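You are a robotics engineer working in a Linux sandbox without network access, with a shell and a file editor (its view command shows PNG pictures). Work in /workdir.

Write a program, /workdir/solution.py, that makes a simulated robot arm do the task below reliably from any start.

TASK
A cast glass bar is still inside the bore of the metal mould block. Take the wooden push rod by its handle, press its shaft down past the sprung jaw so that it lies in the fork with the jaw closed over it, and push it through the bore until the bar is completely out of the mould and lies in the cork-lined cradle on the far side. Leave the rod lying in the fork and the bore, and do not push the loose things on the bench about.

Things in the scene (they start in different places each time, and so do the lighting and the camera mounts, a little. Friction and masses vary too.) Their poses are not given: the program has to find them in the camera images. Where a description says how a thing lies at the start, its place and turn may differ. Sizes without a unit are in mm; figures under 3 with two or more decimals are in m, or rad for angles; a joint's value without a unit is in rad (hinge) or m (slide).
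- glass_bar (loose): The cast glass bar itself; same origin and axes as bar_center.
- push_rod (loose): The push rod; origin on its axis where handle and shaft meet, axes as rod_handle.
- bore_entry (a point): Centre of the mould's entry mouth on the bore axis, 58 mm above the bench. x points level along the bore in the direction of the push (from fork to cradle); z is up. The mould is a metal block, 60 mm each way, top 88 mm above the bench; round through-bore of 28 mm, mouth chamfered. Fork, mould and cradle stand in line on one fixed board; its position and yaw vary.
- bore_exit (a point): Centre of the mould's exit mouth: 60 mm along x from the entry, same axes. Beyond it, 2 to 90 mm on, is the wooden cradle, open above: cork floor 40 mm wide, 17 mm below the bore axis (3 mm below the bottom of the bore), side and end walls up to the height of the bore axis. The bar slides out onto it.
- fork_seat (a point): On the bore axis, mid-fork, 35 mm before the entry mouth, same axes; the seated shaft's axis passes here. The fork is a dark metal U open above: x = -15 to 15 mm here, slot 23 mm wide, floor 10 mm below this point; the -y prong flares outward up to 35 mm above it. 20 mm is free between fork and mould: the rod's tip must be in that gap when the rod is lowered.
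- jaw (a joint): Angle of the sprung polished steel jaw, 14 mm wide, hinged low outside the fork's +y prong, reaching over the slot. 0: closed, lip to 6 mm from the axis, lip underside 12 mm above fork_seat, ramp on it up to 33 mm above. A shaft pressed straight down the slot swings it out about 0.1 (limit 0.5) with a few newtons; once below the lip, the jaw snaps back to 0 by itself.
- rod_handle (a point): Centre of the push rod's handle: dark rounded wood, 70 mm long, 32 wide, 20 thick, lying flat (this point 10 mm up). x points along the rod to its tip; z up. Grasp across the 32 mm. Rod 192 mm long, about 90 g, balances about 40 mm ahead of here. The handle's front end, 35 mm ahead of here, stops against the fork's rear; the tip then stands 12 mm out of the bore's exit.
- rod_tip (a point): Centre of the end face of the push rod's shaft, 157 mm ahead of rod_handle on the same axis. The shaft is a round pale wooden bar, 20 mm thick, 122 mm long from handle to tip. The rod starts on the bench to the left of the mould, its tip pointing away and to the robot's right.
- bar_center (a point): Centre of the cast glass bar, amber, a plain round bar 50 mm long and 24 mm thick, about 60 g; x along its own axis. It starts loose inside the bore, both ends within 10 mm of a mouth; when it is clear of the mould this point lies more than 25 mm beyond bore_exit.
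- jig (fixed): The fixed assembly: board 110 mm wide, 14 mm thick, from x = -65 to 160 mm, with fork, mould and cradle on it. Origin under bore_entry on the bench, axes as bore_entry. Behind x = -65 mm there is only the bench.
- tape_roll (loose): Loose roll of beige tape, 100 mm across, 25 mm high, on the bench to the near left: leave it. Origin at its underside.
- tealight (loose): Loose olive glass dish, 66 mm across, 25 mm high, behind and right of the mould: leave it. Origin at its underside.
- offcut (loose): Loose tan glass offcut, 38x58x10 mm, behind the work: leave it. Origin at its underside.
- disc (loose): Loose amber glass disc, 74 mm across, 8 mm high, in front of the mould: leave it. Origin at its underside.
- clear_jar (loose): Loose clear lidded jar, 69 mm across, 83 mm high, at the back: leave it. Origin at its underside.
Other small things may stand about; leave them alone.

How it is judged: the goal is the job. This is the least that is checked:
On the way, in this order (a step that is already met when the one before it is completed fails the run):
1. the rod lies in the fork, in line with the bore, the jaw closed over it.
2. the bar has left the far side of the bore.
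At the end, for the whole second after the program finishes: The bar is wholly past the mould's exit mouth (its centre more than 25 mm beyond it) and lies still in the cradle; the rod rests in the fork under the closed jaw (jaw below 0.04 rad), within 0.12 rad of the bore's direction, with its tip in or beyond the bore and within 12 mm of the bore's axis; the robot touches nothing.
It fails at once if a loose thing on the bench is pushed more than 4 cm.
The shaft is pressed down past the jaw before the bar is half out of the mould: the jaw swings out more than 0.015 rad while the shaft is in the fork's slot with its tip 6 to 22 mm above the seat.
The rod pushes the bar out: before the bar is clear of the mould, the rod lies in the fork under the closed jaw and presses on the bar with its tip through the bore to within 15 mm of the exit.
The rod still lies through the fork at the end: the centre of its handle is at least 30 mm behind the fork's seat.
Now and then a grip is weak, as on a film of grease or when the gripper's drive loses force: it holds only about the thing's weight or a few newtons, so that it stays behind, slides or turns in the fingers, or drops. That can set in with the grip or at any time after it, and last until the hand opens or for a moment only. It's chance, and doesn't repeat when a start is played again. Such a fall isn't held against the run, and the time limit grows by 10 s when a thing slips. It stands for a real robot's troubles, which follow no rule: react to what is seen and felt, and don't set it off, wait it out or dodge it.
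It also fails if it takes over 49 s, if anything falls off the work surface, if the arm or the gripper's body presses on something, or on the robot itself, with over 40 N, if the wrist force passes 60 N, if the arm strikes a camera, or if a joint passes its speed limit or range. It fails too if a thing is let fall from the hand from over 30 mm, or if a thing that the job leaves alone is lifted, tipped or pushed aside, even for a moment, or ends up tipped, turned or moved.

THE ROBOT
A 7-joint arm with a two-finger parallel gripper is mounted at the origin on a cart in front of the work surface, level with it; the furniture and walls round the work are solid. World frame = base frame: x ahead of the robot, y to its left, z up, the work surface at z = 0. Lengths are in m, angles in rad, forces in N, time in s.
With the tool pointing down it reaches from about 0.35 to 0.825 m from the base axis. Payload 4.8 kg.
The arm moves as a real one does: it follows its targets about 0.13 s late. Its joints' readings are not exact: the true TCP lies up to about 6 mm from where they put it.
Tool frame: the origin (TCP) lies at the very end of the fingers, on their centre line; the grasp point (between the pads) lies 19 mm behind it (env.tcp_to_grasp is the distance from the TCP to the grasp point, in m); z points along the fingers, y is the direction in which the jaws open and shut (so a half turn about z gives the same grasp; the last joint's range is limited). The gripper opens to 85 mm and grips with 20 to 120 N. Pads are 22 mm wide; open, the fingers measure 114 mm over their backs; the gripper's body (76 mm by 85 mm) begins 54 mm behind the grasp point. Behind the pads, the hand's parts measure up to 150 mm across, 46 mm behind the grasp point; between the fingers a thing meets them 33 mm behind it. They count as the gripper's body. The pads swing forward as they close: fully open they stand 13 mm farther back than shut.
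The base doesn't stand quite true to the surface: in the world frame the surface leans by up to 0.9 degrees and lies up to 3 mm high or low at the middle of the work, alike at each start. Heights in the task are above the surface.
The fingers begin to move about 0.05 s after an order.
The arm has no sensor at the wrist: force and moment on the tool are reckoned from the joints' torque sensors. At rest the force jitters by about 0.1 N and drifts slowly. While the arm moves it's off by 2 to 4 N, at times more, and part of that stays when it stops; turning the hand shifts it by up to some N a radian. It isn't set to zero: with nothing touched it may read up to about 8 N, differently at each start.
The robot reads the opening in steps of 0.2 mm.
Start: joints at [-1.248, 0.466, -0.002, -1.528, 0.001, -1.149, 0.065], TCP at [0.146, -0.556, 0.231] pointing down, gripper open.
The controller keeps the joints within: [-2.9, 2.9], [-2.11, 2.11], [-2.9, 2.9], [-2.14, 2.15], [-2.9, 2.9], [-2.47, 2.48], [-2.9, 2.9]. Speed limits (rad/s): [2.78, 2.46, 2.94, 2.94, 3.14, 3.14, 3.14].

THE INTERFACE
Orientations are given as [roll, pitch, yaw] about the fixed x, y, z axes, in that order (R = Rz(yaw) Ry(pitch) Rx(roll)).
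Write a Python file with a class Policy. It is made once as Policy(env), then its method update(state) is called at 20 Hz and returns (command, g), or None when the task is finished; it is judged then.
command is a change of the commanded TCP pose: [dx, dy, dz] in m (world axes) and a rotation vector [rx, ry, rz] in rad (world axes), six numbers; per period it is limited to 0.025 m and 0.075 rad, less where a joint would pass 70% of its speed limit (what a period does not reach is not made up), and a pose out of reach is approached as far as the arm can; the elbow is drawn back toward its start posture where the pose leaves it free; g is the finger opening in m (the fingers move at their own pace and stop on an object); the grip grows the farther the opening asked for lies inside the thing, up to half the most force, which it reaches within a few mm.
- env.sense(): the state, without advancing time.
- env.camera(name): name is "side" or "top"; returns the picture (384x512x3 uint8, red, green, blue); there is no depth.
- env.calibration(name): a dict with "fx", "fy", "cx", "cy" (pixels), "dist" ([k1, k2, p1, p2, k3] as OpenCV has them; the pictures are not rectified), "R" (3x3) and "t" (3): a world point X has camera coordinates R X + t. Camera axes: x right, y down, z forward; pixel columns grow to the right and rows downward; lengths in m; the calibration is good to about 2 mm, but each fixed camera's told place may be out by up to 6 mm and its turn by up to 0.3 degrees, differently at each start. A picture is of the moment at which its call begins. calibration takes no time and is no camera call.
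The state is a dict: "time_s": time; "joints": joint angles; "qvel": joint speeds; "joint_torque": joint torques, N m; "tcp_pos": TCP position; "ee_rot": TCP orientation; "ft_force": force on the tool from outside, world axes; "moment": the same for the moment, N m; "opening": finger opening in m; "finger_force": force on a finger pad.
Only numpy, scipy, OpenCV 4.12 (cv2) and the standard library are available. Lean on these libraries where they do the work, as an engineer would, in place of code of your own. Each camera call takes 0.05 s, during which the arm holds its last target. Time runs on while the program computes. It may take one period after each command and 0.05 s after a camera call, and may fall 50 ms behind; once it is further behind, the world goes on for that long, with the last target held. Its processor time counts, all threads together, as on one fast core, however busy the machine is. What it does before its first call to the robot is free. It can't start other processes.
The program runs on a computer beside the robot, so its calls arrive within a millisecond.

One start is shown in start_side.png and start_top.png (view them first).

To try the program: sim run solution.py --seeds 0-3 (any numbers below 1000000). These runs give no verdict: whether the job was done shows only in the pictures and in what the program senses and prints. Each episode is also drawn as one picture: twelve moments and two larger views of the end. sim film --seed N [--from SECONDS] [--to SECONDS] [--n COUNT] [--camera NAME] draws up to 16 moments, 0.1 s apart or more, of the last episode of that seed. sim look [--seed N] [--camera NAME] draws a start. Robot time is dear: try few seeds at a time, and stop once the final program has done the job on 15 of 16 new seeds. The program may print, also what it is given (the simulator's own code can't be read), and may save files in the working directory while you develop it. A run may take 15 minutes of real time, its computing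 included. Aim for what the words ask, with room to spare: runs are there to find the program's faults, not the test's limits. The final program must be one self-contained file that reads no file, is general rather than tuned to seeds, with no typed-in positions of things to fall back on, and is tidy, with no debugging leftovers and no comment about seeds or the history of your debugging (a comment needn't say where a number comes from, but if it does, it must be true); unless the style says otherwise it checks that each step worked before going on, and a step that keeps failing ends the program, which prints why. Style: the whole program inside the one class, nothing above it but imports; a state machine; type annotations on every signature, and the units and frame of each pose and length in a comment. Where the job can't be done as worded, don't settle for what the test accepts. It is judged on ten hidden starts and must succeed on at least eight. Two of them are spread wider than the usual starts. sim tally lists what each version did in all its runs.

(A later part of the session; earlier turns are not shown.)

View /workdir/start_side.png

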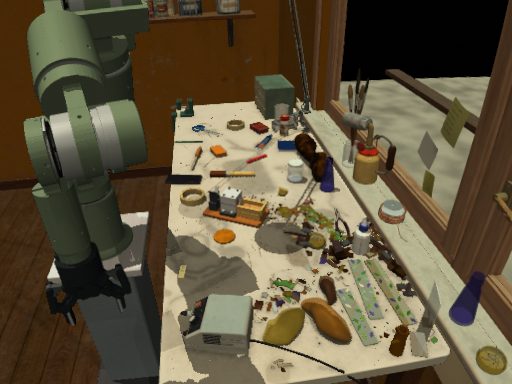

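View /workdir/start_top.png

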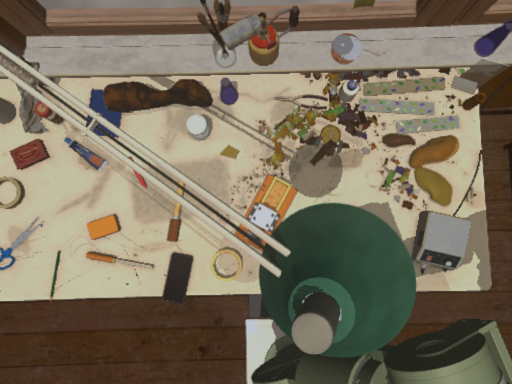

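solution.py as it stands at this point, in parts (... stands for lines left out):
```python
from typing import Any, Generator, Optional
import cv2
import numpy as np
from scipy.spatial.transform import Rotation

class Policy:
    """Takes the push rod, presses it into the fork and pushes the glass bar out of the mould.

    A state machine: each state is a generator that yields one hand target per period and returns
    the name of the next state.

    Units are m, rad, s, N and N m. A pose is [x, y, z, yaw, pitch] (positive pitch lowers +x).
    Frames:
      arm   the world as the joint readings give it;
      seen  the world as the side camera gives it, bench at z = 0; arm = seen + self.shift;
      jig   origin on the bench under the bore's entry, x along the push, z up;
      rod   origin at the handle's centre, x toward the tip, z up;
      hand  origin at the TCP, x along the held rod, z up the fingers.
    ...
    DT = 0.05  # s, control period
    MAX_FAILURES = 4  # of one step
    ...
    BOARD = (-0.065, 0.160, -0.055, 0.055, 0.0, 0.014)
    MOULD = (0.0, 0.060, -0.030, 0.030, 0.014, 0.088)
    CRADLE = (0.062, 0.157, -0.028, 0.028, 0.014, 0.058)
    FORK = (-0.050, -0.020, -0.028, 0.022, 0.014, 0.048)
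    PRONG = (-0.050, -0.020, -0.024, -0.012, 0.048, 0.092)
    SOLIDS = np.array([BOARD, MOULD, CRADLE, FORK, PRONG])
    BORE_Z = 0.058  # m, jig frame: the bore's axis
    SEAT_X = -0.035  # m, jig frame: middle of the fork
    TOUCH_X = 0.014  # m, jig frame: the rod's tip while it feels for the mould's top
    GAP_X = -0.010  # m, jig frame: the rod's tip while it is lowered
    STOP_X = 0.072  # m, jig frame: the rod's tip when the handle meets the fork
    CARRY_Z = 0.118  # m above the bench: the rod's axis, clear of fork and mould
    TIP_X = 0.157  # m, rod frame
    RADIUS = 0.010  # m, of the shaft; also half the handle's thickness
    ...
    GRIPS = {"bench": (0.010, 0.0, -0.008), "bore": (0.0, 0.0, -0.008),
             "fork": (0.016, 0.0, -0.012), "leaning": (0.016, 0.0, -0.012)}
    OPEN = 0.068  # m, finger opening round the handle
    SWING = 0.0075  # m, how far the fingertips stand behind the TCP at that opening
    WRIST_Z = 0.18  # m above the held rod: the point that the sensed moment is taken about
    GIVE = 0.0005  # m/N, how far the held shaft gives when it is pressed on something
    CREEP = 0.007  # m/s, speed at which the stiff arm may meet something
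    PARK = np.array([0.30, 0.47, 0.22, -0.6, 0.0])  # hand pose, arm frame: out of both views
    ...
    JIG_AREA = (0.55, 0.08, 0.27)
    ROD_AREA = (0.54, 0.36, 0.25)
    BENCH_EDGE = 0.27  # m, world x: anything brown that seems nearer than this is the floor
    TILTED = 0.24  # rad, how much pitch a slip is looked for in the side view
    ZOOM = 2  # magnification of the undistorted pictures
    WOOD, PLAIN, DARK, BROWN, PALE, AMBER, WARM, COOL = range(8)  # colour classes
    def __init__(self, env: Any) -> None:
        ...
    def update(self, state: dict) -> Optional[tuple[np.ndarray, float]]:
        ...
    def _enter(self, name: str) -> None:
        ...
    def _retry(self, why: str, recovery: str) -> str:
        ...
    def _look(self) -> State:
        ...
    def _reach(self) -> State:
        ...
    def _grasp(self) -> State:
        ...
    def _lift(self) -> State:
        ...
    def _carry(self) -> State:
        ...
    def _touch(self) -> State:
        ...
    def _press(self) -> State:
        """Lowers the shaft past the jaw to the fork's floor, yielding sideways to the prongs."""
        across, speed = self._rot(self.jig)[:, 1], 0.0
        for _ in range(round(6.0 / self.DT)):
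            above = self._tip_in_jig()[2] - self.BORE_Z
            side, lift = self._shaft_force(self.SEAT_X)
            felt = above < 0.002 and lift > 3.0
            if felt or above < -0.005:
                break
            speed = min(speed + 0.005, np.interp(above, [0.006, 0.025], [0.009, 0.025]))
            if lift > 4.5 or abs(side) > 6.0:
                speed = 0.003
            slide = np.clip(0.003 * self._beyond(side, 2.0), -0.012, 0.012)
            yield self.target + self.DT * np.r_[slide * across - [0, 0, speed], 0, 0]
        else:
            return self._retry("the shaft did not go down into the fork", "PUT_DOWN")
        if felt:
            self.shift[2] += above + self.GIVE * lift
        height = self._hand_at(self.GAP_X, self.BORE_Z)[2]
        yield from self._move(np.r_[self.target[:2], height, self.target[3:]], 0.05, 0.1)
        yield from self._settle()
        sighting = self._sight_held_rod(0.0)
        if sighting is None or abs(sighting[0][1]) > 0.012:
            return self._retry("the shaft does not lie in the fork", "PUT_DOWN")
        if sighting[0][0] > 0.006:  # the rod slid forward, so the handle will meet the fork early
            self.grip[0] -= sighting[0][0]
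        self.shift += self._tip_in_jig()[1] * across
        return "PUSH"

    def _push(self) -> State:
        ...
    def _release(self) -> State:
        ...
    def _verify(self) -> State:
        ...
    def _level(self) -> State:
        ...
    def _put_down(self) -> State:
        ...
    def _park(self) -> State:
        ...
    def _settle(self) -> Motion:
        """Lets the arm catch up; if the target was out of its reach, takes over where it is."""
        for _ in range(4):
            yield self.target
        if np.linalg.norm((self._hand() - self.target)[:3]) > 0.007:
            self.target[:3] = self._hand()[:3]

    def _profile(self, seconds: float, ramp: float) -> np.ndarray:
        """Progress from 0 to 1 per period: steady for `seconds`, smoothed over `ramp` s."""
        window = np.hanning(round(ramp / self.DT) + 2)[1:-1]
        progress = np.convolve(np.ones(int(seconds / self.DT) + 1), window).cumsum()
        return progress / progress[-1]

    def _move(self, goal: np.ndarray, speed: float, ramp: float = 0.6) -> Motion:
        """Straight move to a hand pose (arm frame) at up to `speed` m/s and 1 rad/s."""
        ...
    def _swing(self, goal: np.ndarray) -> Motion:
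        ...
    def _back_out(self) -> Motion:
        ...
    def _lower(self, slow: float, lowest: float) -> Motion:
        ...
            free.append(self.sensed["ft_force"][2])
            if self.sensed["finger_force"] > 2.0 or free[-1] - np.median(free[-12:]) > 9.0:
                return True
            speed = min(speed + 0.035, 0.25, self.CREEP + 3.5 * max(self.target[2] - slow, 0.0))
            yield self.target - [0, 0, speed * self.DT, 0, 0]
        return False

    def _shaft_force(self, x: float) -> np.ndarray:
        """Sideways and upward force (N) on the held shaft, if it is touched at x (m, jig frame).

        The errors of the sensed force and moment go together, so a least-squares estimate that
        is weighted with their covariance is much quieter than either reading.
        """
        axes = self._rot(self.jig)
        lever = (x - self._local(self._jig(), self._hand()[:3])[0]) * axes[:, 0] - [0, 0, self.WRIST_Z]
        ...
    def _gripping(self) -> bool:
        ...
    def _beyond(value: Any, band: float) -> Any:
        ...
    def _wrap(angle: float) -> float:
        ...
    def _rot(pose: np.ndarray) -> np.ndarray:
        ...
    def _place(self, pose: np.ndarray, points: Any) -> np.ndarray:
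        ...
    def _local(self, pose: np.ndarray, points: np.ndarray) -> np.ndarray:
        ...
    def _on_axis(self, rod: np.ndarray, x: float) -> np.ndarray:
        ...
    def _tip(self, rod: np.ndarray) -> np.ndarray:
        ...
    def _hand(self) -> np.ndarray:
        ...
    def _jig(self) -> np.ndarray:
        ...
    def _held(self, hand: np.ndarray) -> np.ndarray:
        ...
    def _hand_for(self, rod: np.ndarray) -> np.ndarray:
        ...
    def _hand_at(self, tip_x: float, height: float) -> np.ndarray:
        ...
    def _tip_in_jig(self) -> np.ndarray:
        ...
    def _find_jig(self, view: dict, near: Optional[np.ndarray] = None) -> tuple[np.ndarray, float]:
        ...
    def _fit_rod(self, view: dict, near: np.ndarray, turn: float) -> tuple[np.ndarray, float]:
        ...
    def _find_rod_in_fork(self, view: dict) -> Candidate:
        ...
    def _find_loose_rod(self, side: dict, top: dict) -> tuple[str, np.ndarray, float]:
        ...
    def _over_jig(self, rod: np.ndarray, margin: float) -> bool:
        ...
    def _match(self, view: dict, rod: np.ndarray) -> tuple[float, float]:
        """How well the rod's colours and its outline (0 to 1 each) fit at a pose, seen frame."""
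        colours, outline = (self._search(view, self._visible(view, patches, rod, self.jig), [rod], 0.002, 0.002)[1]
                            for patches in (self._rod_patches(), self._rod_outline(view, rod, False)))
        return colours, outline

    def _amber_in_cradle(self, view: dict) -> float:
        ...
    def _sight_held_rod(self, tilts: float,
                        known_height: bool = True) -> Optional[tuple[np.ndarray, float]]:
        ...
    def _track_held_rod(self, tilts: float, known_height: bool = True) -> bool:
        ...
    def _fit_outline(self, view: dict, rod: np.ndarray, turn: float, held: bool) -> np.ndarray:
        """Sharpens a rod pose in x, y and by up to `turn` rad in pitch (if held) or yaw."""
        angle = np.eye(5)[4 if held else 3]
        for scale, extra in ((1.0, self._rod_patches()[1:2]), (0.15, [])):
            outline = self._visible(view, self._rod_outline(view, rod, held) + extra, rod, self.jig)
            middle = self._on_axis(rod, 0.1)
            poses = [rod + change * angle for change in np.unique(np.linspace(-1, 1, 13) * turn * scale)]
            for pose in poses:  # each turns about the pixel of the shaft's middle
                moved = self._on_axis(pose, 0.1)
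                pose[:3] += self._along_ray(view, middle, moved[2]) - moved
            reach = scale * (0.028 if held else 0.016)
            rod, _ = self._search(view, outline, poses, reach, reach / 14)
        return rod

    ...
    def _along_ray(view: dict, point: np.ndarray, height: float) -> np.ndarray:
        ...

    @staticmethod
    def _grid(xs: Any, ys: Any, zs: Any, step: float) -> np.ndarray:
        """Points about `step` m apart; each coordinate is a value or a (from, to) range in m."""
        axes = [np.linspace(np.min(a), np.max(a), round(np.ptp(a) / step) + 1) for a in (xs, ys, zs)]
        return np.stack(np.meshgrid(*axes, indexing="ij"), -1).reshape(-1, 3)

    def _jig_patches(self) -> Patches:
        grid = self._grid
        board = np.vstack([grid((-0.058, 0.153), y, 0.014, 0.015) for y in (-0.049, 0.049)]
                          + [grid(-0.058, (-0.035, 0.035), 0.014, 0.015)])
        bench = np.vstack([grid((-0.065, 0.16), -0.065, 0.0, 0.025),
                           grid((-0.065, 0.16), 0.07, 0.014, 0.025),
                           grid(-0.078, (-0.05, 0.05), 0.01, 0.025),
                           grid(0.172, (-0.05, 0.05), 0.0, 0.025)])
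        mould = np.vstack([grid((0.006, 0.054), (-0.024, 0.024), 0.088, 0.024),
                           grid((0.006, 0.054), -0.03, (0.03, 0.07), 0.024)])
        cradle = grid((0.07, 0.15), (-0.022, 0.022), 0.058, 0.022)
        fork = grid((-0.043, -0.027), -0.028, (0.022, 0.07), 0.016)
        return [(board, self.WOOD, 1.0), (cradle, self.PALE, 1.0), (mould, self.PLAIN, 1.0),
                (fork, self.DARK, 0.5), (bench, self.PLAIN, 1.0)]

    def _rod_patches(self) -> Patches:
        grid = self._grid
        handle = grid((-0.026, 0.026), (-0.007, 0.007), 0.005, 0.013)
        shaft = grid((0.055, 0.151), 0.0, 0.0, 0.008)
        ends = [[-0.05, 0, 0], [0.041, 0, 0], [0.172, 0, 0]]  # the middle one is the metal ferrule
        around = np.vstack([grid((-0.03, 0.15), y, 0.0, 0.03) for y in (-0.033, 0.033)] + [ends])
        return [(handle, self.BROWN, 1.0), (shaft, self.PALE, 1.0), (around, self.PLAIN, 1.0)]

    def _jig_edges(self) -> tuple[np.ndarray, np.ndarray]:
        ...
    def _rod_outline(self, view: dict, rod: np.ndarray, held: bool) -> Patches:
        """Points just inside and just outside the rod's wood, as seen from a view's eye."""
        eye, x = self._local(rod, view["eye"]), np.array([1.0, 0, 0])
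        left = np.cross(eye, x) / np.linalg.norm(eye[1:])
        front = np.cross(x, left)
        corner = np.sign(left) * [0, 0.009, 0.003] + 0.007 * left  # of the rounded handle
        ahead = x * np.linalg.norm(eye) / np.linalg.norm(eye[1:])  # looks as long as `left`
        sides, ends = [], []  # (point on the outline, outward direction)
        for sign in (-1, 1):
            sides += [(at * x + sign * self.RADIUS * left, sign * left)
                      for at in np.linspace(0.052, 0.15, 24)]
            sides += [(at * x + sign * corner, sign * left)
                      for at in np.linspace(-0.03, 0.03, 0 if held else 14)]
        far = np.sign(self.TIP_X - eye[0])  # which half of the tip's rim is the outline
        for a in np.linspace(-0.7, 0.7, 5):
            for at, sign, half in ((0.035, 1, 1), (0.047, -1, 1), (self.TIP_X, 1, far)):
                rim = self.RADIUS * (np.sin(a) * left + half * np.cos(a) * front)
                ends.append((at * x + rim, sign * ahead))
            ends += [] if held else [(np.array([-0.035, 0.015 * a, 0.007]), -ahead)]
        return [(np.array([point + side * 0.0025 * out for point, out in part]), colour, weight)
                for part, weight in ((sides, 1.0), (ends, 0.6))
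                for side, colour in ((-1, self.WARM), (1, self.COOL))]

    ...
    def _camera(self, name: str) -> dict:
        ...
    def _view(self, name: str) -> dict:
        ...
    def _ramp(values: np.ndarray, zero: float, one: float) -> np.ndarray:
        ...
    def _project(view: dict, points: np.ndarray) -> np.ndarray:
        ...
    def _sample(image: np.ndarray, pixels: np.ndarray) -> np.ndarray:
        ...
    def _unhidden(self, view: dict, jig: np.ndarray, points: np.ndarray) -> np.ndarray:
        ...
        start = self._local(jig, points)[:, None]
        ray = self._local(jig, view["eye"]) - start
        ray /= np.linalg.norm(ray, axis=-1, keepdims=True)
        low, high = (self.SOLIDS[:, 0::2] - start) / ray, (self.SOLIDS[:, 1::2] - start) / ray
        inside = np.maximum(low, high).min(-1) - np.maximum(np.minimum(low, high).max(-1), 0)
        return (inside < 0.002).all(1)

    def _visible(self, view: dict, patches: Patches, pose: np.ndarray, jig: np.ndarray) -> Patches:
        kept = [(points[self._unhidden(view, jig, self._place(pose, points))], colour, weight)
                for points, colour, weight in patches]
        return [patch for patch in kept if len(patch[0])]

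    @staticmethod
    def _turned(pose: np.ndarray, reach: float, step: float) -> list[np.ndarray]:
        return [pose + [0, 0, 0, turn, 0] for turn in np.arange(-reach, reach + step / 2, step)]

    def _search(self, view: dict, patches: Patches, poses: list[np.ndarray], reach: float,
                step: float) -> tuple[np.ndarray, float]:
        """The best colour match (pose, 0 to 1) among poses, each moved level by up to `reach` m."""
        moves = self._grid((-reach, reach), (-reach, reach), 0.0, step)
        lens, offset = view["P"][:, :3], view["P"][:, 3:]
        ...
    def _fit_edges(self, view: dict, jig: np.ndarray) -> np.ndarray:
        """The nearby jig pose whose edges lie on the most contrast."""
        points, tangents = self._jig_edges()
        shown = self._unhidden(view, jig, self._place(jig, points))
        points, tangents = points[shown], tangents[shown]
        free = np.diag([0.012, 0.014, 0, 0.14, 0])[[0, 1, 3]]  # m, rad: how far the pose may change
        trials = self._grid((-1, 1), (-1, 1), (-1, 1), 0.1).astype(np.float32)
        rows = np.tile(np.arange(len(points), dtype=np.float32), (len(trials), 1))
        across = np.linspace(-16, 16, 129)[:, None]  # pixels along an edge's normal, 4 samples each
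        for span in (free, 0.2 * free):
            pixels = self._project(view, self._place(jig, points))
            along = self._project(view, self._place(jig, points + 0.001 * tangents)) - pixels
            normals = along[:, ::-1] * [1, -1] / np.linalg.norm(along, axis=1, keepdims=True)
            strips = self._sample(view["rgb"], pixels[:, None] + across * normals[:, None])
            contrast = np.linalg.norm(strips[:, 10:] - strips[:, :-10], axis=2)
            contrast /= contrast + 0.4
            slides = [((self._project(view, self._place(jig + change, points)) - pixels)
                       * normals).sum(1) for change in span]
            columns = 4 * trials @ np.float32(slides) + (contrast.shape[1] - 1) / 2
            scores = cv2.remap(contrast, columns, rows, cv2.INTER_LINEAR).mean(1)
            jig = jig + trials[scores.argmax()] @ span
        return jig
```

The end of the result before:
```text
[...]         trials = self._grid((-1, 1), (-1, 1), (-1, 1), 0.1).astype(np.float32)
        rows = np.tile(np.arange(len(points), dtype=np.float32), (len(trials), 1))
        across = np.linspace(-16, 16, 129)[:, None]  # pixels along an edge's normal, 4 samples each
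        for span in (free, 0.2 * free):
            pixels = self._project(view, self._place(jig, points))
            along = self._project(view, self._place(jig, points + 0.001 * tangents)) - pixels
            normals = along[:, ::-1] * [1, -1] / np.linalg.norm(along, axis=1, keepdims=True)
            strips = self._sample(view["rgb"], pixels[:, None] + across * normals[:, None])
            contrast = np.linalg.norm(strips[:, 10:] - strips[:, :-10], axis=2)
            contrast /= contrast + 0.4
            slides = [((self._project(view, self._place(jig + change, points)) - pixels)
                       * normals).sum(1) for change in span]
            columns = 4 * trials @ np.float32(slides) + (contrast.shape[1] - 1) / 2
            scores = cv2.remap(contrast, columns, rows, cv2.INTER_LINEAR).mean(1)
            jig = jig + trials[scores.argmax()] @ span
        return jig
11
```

```bash
cd /workdir; python3 - <<'E'
s=open('solution.py').read()
def rep(a,b,new):
    global s
    i=s.index(a);j=s.index(b,i);s=s[:i]+new+s[j:]
def sub(a,b):
    global s
    assert a in s,a
    s=s.replace(a,b)
rep("        across, speed = self._rot(self.jig)[:, 1], 0.0","            slide = np.clip(0.003",'''        across, speed = self._rot(self.jig)[:, 1], 0.0
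        sagged = False  # whether the shaft met the floor early, having turned down in the fingers
        for _ in range(round(7.0 / self.DT)):
            above = self._tip_in_jig()[2] - self.BORE_Z  # m
            side, lift = self._shaft_force(self.SEAT_X)
            sagged |= 0.003 < above < 0.008 and lift > 4.0
            felt = above < 0.002 and lift > 3.0 and not sagged
            if felt or above < (-0.003 if sagged else -0.005):
                break
            speed = min(speed + 0.005, np.interp(above, [0.006, 0.025], [0.009, 0.025]))  # m/s
            if lift > 4.5 or abs(side) > 6.0:
                speed = 0.003 if abs(side) > 6.0 else 0.009
''')
sub('''        colours, outline = (self._search(view, self._visible(view, patches, rod, self.jig), [rod], 0.002, 0.002)[1]
                            for patches in (self._rod_patches(), self._rod_outline(view, rod, False)))
''','''        models = [self._visible(view, patches, rod, self.jig)
                  for patches in (self._rod_patches(), self._rod_outline(view, rod, held=False))]
        colours, outline = (self._search(view, model, [rod], 0.002, 0.002)[1] for model in models)
''')
sub('''            poses = [rod + change * angle for change in np.unique(np.linspace(-1, 1, 13) * turn * scale)]
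''','''            changes = np.unique(np.linspace(-1, 1, 13) * turn * scale)  # rad
            poses = [rod + change * angle for change in changes]
''')
sub("reach = scale * (0.028 if held else 0.016)","reach = scale * (0.028 if held else 0.016)  # m")
sub('''"""Sharpens a rod pose in x, y and by up to `turn` rad in pitch (if held) or yaw."""''','''"""Sharpens a rod pose (the view's world frame) in x, y, and pitch (if held) or yaw."""''')
sub("    def _jig_patches(self) -> Patches:\n",'    def _jig_patches(self) -> Patches:\n        """The colours to be seen on and round the jig; m, jig frame."""\n')
sub("    def _rod_patches(self) -> Patches:\n",'    def _rod_patches(self) -> Patches:\n        """The colours to be seen on the handle, on the shaft and round the rod; m, rod frame."""\n')
sub('''Points just inside and just outside the rod's wood, as seen from a view's eye.''','''Points (m, rod frame) just inside and just outside the wood's outline in a view.''')
sub("jig: np.ndarray) -> Patches:\n        kept",'jig: np.ndarray) -> Patches:\n        """The patches without the points that the jig hides; both poses in the view\'s frame."""\n        kept')
sub("-> list[np.ndarray]:\n        return [pose +",'-> list[np.ndarray]:\n        """Copies of a pose, yawed by up to +-`reach` rad."""\n        return [pose +')
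sub("-> np.ndarray:\n        return self._on_axis(rod, self.TIP_X)",'-> np.ndarray:\n        """The rod\'s tip (m), in the frame that the pose is given in."""\n        return self._on_axis(rod, self.TIP_X)')
sub("The nearby jig pose whose edges","The nearby jig pose (the view's world frame) whose edges")
sub("Units are m, rad, s, N and N m. A pose","Units are m, rad, s, N and N m throughout. Hand targets are in the arm frame.\n    A pose")
open('solution.py','w').write(s)
E
sed -n '270,575p' solution.py; awk 'length>100{print FNR": "length}' solution.py
```

```text
    def _press(self) -> State:
        """Lowers the shaft past the jaw to the fork's floor, yielding sideways to the prongs."""
        across, speed = self._rot(self.jig)[:, 1], 0.0
        sagged = False  # whether the shaft met the floor early, having turned down in the fingers
        for _ in range(round(7.0 / self.DT)):
            above = self._tip_in_jig()[2] - self.BORE_Z  # m
            side, lift = self._shaft_force(self.SEAT_X)
            sagged |= 0.003 < above < 0.008 and lift > 4.0
            felt = above < 0.002 and lift > 3.0 and not sagged
            if felt or above < (-0.003 if sagged else -0.005):
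                break
            speed = min(speed + 0.005, np.interp(above, [0.006, 0.025], [0.009, 0.025]))  # m/s
            if lift > 4.5 or abs(side) > 6.0:
                speed = 0.003 if abs(side) > 6.0 else 0.009
            slide = np.clip(0.003 * self._beyond(side, 2.0), -0.012, 0.012)
            yield self.target + self.DT * np.r_[slide * across - [0, 0, speed], 0, 0]
        else:
            return self._retry("the shaft did not go down into the fork", "PUT_DOWN")
        if felt:
            self.shift[2] += above + self.GIVE * lift
        height = self._hand_at(self.GAP_X, self.BORE_Z)[2]
        yield from self._move(np.r_[self.target[:2], height, self.target[3:]], 0.05, 0.1)
        yield from self._settle()
        sighting = self._sight_held_rod(0.0)
        if sighting is None or abs(sighting[0][1]) > 0.012:
            return self._retry("the shaft does not lie in the fork", "PUT_DOWN")
        if sighting[0][0] > 0.006:  # the rod slid forward, so the handle will meet the fork early
            self.grip[0] -= sighting[0][0]
        self.shift += self._tip_in_jig()[1] * across
        return "PUSH"

    def _push(self) -> State:
        """Pushes along the bore until the handle meets the fork, yielding across the bore."""
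        axes, speed, against, seated = self._rot(self.jig), 0.0, [], self.target[2]
        for _ in range(round(8.0 / self.DT)):
            tip = self._tip_in_jig()[0]
            against.append(-self.sensed["ft_force"] @ axes[:, 0])
            near_stop = tip > self.STOP_X - 0.012
            blocked = against[-1] - np.median(against) > (9.0 if near_stop else 15.0)
            self.pushed_home = blocked and near_stop
            if blocked or tip > self.STOP_X + 0.007:
                break
            excess = self._beyond(self._shaft_force(self.SEAT_X), 2.5)  # N, sideways and upward
            give = np.clip(0.001 * excess, -0.005, 0.005)  # m/s
            if excess[1] <= 0:
                give[1] -= 1.5 * (self.target[2] - seated)  # back down to the fork's floor
            braking = self.CREEP + 3.0 * max(self.STOP_X - 0.008 - tip - 0.15 * speed, 0.0)
            binding = np.interp(np.linalg.norm(excess), [2.0, 7.0], [0.032, self.CREEP])
            speed = min(speed + 0.005, 0.015 if tip < 0.003 else binding, braking)
            yield self.target + self.DT * np.r_[axes @ np.r_[speed, give], 0, 0]
        yield np.r_[self._hand()[:3] - 0.001 * axes[:, 0], self.target[3:]]
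        yield from self._settle()
        if tip < 0.015:
            return self._retry("the tip did not enter the bore", "PUT_DOWN")
        return "RELEASE"

    def _release(self) -> State:
        """Lets go of the handle and rises clear of it."""
        self.holding = False
        for self.opening in np.linspace(self.sensed["opening"] - 0.001, 0.056, 8):
            yield self.target
        yield from self._move(self.target + [0, 0, 0.1, 0, 0], 0.2)
        yield from self._settle()
        return "VERIFY"

    def _verify(self) -> State:
        """Checks by sight that the rod is home and that the bar lies in the cradle."""
        yield self.target
        side = self._view("side")
        rest, rod, quality, _ = self._find_rod_in_fork(side)
        tip = self._local(self.jig, self._tip(rod))[0]
        if quality < 0.55:
            return self._retry("the rod is not in the fork", "PARK")
        through = tip > self.STOP_X - (0.014 if self.pushed_home else 0.002)
        if through and self._amber_in_cradle(side) > self.empty_cradle + 0.15:
            print("Done: the bar lies in the cradle and the rod in the fork.")
            return "DONE"
        self.rest, self.rod = rest, rod + np.r_[self.shift, 0, 0]
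        return self._retry("the bar is not clear of the mould", "REACH")

    def _level(self) -> State:
        """Levels a rod grasped again in the fork; one not yet in the bore is taken out anew."""
        tip = self._tip_in_jig()
        if self.rest == "bore":
            self.shift += tip[1] * self._rot(self.jig)[:, 1]
            yield from self._move(self._hand_at(tip[0], self.BORE_Z), 0.03, 0.3)
            return "PUSH"
        height = tip[2] + (tip[0] - self.FORK[0]) * np.tan(self.rod[4])  # m, at the fork's rear
        yield from self._move(self._hand_at(tip[0] - 0.008, height + 0.003), 0.08, 0.4)
        yield from self._back_out()
        return "LIFT"

    def _put_down(self) -> State:
        """Lays a slipped rod back where it first lay, so that it can be grasped afresh."""
        yield from self._back_out()
        self.grip, self.droop = np.array(self.GRIPS["bench"]), 0.0
        goal = self._hand_for(self.home)
        # The hand comes down on an arc round the tip's place, a little more backward than that,
        # so that a hanging tip is drawn level and is not driven into the bench.
        length, ahead = self.TIP_X - self.grip[0], self._rot(goal)[:, 0]
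        first, last = np.arcsin(np.array([self.CARRY_Z, 0.006]) / length)
        arc = [goal + length * np.r_[1.3 * (1 - np.cos(a)) * ahead + [0, 0, np.sin(a)], 0, 0]
               for a in first + (last - first) * self._profile(1.2, 0.6)]
        yield from self._move(np.r_[self.target[:2], arc[0][2], self.target[3:]], 0.2, 0.3)
        yield from self._move(arc[0], 0.25)
        free = self.sensed["ft_force"][2]
        for pose in arc:
            if self.sensed["ft_force"][2] - free > 20.0:
                yield np.r_[self._hand()[:3], self.target[3:]]
                break
            yield pose
        yield from self._settle()
        return "PARK"

    def _park(self) -> State:
        """Opens the hand and rises; away from the last grasp it also clears the top view."""
        self.holding, self.opening = False, 0.06
        self.let_go = self._held(self._hand())[:2]
        for _ in range(5):
            yield self.target
        yield from self._move(np.r_[self.target[:2], 0.15, self.target[3:]], 0.3, 0.4)
        if np.linalg.norm(self.let_go - self.rod[:2]) > 0.04 or self.rest != "bench":
            yield from self._swing(self.PARK)
        yield from self._settle()
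        return "LOOK"

    # ------------------------------------------------------------------ motion and touch

    def _settle(self) -> Motion:
        """Lets the arm catch up; if the target was out of its reach, takes over where it is."""
        for _ in range(4):
            yield self.target
        if np.linalg.norm((self._hand() - self.target)[:3]) > 0.007:
            self.target[:3] = self._hand()[:3]

    def _profile(self, seconds: float, ramp: float) -> np.ndarray:
        """Progress from 0 to 1 per period: steady for `seconds`, smoothed over `ramp` s."""
        window = np.hanning(round(ramp / self.DT) + 2)[1:-1]
        progress = np.convolve(np.ones(int(seconds / self.DT) + 1), window).cumsum()
        return progress / progress[-1]

    def _move(self, goal: np.ndarray, speed: float, ramp: float = 0.6) -> Motion:
        """Straight move to a hand pose (arm frame) at up to `speed` m/s and 1 rad/s."""
        start = self.target.copy()
        way = goal - start
        seconds = max(np.linalg.norm(way[:3]) / speed, np.linalg.norm(way[3:]))
        for share in self._profile(seconds, ramp):
            yield start + share * way

    def _swing(self, goal: np.ndarray) -> Motion:
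        """Fast move round the base to a hand pose (arm frame)."""
        start, end = (np.r_[np.hypot(*p[:2]), np.arctan2(p[1], p[0]), p[2:]]
                      for p in (self.target, goal))
        way = end - start
        length = np.linalg.norm(way[:3] * [1, max(start[0], end[0]), 1])
        for share in self._profile(max(length / 0.45, np.linalg.norm(way[3:])), 0.7):
            radius, azimuth, *rest = start + share * way
            yield np.r_[radius * np.cos(azimuth), radius * np.sin(azimuth), rest]

    def _back_out(self) -> Motion:
        """Draws the held rod back until its tip is behind the fork, if it is in or over it."""
        tip = self._tip_in_jig()
        if abs(tip[1]) < 0.03 and tip[0] > self.FORK[0]:
            back = (self.FORK[0] - 0.003 - tip[0]) * self._rot(self.jig)[:, 0]
            yield from self._move(self.target + np.r_[back, 0, 0], 0.1, 0.4)

    def _lower(self, slow: float, lowest: float) -> Motion:
        """Descends, creeping from TCP height `slow` to `lowest` (m, arm frame); True on contact."""
        speed, free = 0.0, []
        while self.target[2] > lowest:
            free.append(self.sensed["ft_force"][2])
            if self.sensed["finger_force"] > 2.0 or free[-1] - np.median(free[-12:]) > 9.0:
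                return True
            speed = min(speed + 0.035, 0.25, self.CREEP + 3.5 * max(self.target[2] - slow, 0.0))
            yield self.target - [0, 0, speed * self.DT, 0, 0]
        return False

    def _shaft_force(self, x: float) -> np.ndarray:
        """Sideways and upward force (N) on the held shaft, if it is touched at x (m, jig frame).

        The errors of the sensed force and moment go together, so a least-squares estimate that
        is weighted with their covariance is much quieter than either reading.
        """
        axes = self._rot(self.jig)
        lever = (x - self._local(self._jig(), self._hand()[:3])[0]) * axes[:, 0] - [0, 0, self.WRIST_Z]
        rub, *across = np.c_[axes.T, np.cross(lever, axes.T)]  # readings per N along each axis
        model = np.transpose(across)
        noise = self.noise + np.diag([0.3] * 3 + [0.02] * 3) ** 2 + 0.25 * np.outer(rub, rub)
        weighted = np.linalg.solve(noise, model).T
        return np.linalg.solve(weighted @ model, weighted @ (self.wrenches[-1] - self.tare))

    def _gripping(self) -> bool:
        return 0.016 < self.sensed["opening"] < 0.036 and self.sensed["finger_force"] > 45.0

    @staticmethod
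    def _beyond(value: Any, band: float) -> Any:
        """The part of a value that lies outside +-band."""
        return value - np.clip(value, -band, band)

    # ------------------------------------------------------------------ frames

    @staticmethod
    def _wrap(angle: float) -> float:
        return (angle + np.pi) % (2 * np.pi) - np.pi

    @staticmethod
    def _rot(pose: np.ndarray) -> np.ndarray:
        return Rotation.from_euler("ZY", pose[3:]).as_matrix()

    def _place(self, pose: np.ndarray, points: Any) -> np.ndarray:
        """Points (m) from the frame of a pose into the frame that the pose is given in."""
        return np.asarray(points) @ self._rot(pose).T + pose[:3]

    def _local(self, pose: np.ndarray, points: np.ndarray) -> np.ndarray:
        """The inverse of _place."""
        return (points - pose[:3]) @ self._rot(pose)

    def _on_axis(self, rod: np.ndarray, x: float) -> np.ndarray:
        """The point x m ahead of the handle's centre, in the frame that the pose is given in."""
        return self._place(rod, [x, 0, 0])

    def _tip(self, rod: np.ndarray) -> np.ndarray:
        """The rod's tip (m), in the frame that the pose is given in."""
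        return self._on_axis(rod, self.TIP_X)

    def _hand(self) -> np.ndarray:
        """Measured hand pose, arm frame."""
        x_axis = Rotation.from_euler("xyz", self.sensed["ee_rot"]).as_matrix()[:, 0]
        return np.r_[self.sensed["tcp_pos"], np.arctan2(x_axis[1], x_axis[0]), -np.arcsin(x_axis[2])]

    def _jig(self) -> np.ndarray:
        """Jig pose, arm frame."""
        return self.jig + np.r_[self.shift, 0, 0]

    def _held(self, hand: np.ndarray) -> np.ndarray:
        """Pose of the held rod for a hand pose, both in the arm frame."""
        turned = hand + [0, 0, 0, 0, self.droop]
        return np.r_[self._place(turned, -self.grip), turned[3:]]

    def _hand_for(self, rod: np.ndarray) -> np.ndarray:
        """The inverse of _held."""
        return np.r_[self._place(rod, self.grip), rod[3], rod[4] - self.droop]

    def _hand_at(self, tip_x: float, height: float) -> np.ndarray:
        """Hand pose (arm frame) that puts the rod along the jig, tip at (tip_x, 0, height) m in it."""
        centre = self._place(self._jig(), [tip_x - self.TIP_X, 0, height])
        return self._hand_for(np.r_[centre, self.jig[3], 0])

    def _tip_in_jig(self) -> np.ndarray:
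        """Where the held rod's tip is now; m, jig frame."""
        return self._local(self._jig(), self._tip(self._held(self._hand())))

    # ------------------------------------------------------------------ finding things

    def _find_jig(self, view: dict, near: Optional[np.ndarray] = None) -> tuple[np.ndarray, float]:
        """Jig pose in a view's own world frame, and how well its colours match (0 to 1)."""
        patches = self._jig_patches()
        if near is None:
            turns = self._turned(np.r_[self.JIG_AREA[:2], 0, 0, 0], np.pi, 0.15)
            near, _ = self._search(view, patches, turns, self.JIG_AREA[2], 0.012)
        patches = self._visible(view, patches, near, near)
        pose, quality = self._search(view, patches, self._turned(near, 0.2, 0.025), 0.024, 0.002)
        return self._fit_edges(view, pose), quality

    def _fit_rod(self, view: dict, near: np.ndarray, turn: float) -> tuple[np.ndarray, float]:
        """Rod pose within `turn` rad of a guess, in a view's own world frame, and its colour match."""
        patches = self._visible(view, self._rod_patches(), near, self.jig)
        pose, quality = self._search(view, patches, self._turned(near, turn, 0.03), 0.03, 0.002)
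        return self._fit_outline(view, pose, 0.12, held=False), quality

    def _find_rod_in_fork(self, view: dict) -> Candidate:
        """The best of the poses that a loose rod can have in the fork."""
        rests = []  # tip x (m, jig frame), height above the seat at the fork's rear (m), pitch
        for tip in np.arange(self.STOP_X, 0.002, -0.004):
            rests += [(tip, 0.0, 0.0), (tip, 0.0, -0.004 / (tip - self.FORK[0]))]
        for tip in np.arange(-0.002, -0.036, -0.005):
            for height in (0.0, 0.007, 0.014, 0.022):
                steepest = -(0.048 + height) / (0.142 - tip)  # with the handle's end on the bench
                shares = (1.0, 0.8, 0.55, 0.3) if height == 0 else (1.0, 0.8)
                rests += [(tip, height, share * steepest) for share in shares]
        found = []
        for tip, height, pitch in rests:
            edge = self._place(self.jig, [self.FORK[0], 0, self.BORE_Z + height])
            pose = np.r_[edge, self.jig[3], pitch]
            pose[:3] = self._on_axis(pose, tip - self.FORK[0] - self.TIP_X)
            found.append(("bore" if tip > 0 else "fork", pose, *self._match(view, pose)))
        return max(found, key=lambda candidate: candidate[2] + 2 * candidate[3])

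    def _find_loose_rod(self, side: dict, top: dict) -> tuple[str, np.ndarray, float]:
        """How the rod lies, its pose (seen frame) and its colour match."""
        handled = self.home is not None
        found = [self._find_rod_in_fork(side)] if handled else []
        centre, reach = (self.let_go, 0.14) if handled else (self.ROD_AREA[:2], self.ROD_AREA[2])
        turns = self._turned(np.r_[centre, self.RADIUS, 0, 0], np.pi, 0.1)
        for view in (side, top):
            flat, _ = self._search(view, self._rod_patches(), turns, reach, 0.01)
            for pitch in (0.0, -0.25, -0.45) if handled else (0.0,):
                height = self.RADIUS - 0.035 * pitch  # m: the handle's rear end is on the bench
                near = np.r_[self._along_ray(view, flat[:3], height), flat[3], pitch]
                if pitch == 0 or self._over_jig(near, 0.08):
                    rod, _ = self._fit_rod(side, near, 0.16 - pitch)
                    if self._over_jig(rod, 0.0) == (pitch < 0):
                        found.append(("leaning" if pitch else "bench", rod, *self._match(side, rod)))
        if not found:
            return "bench", flat, 0.0
        scores = [colours + 2 * outline - (rod[0] < self.BENCH_EDGE)
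454: 103
498: 101
514: 103
535: 103
572: 101
623: 101
661: 101
690: 101
```

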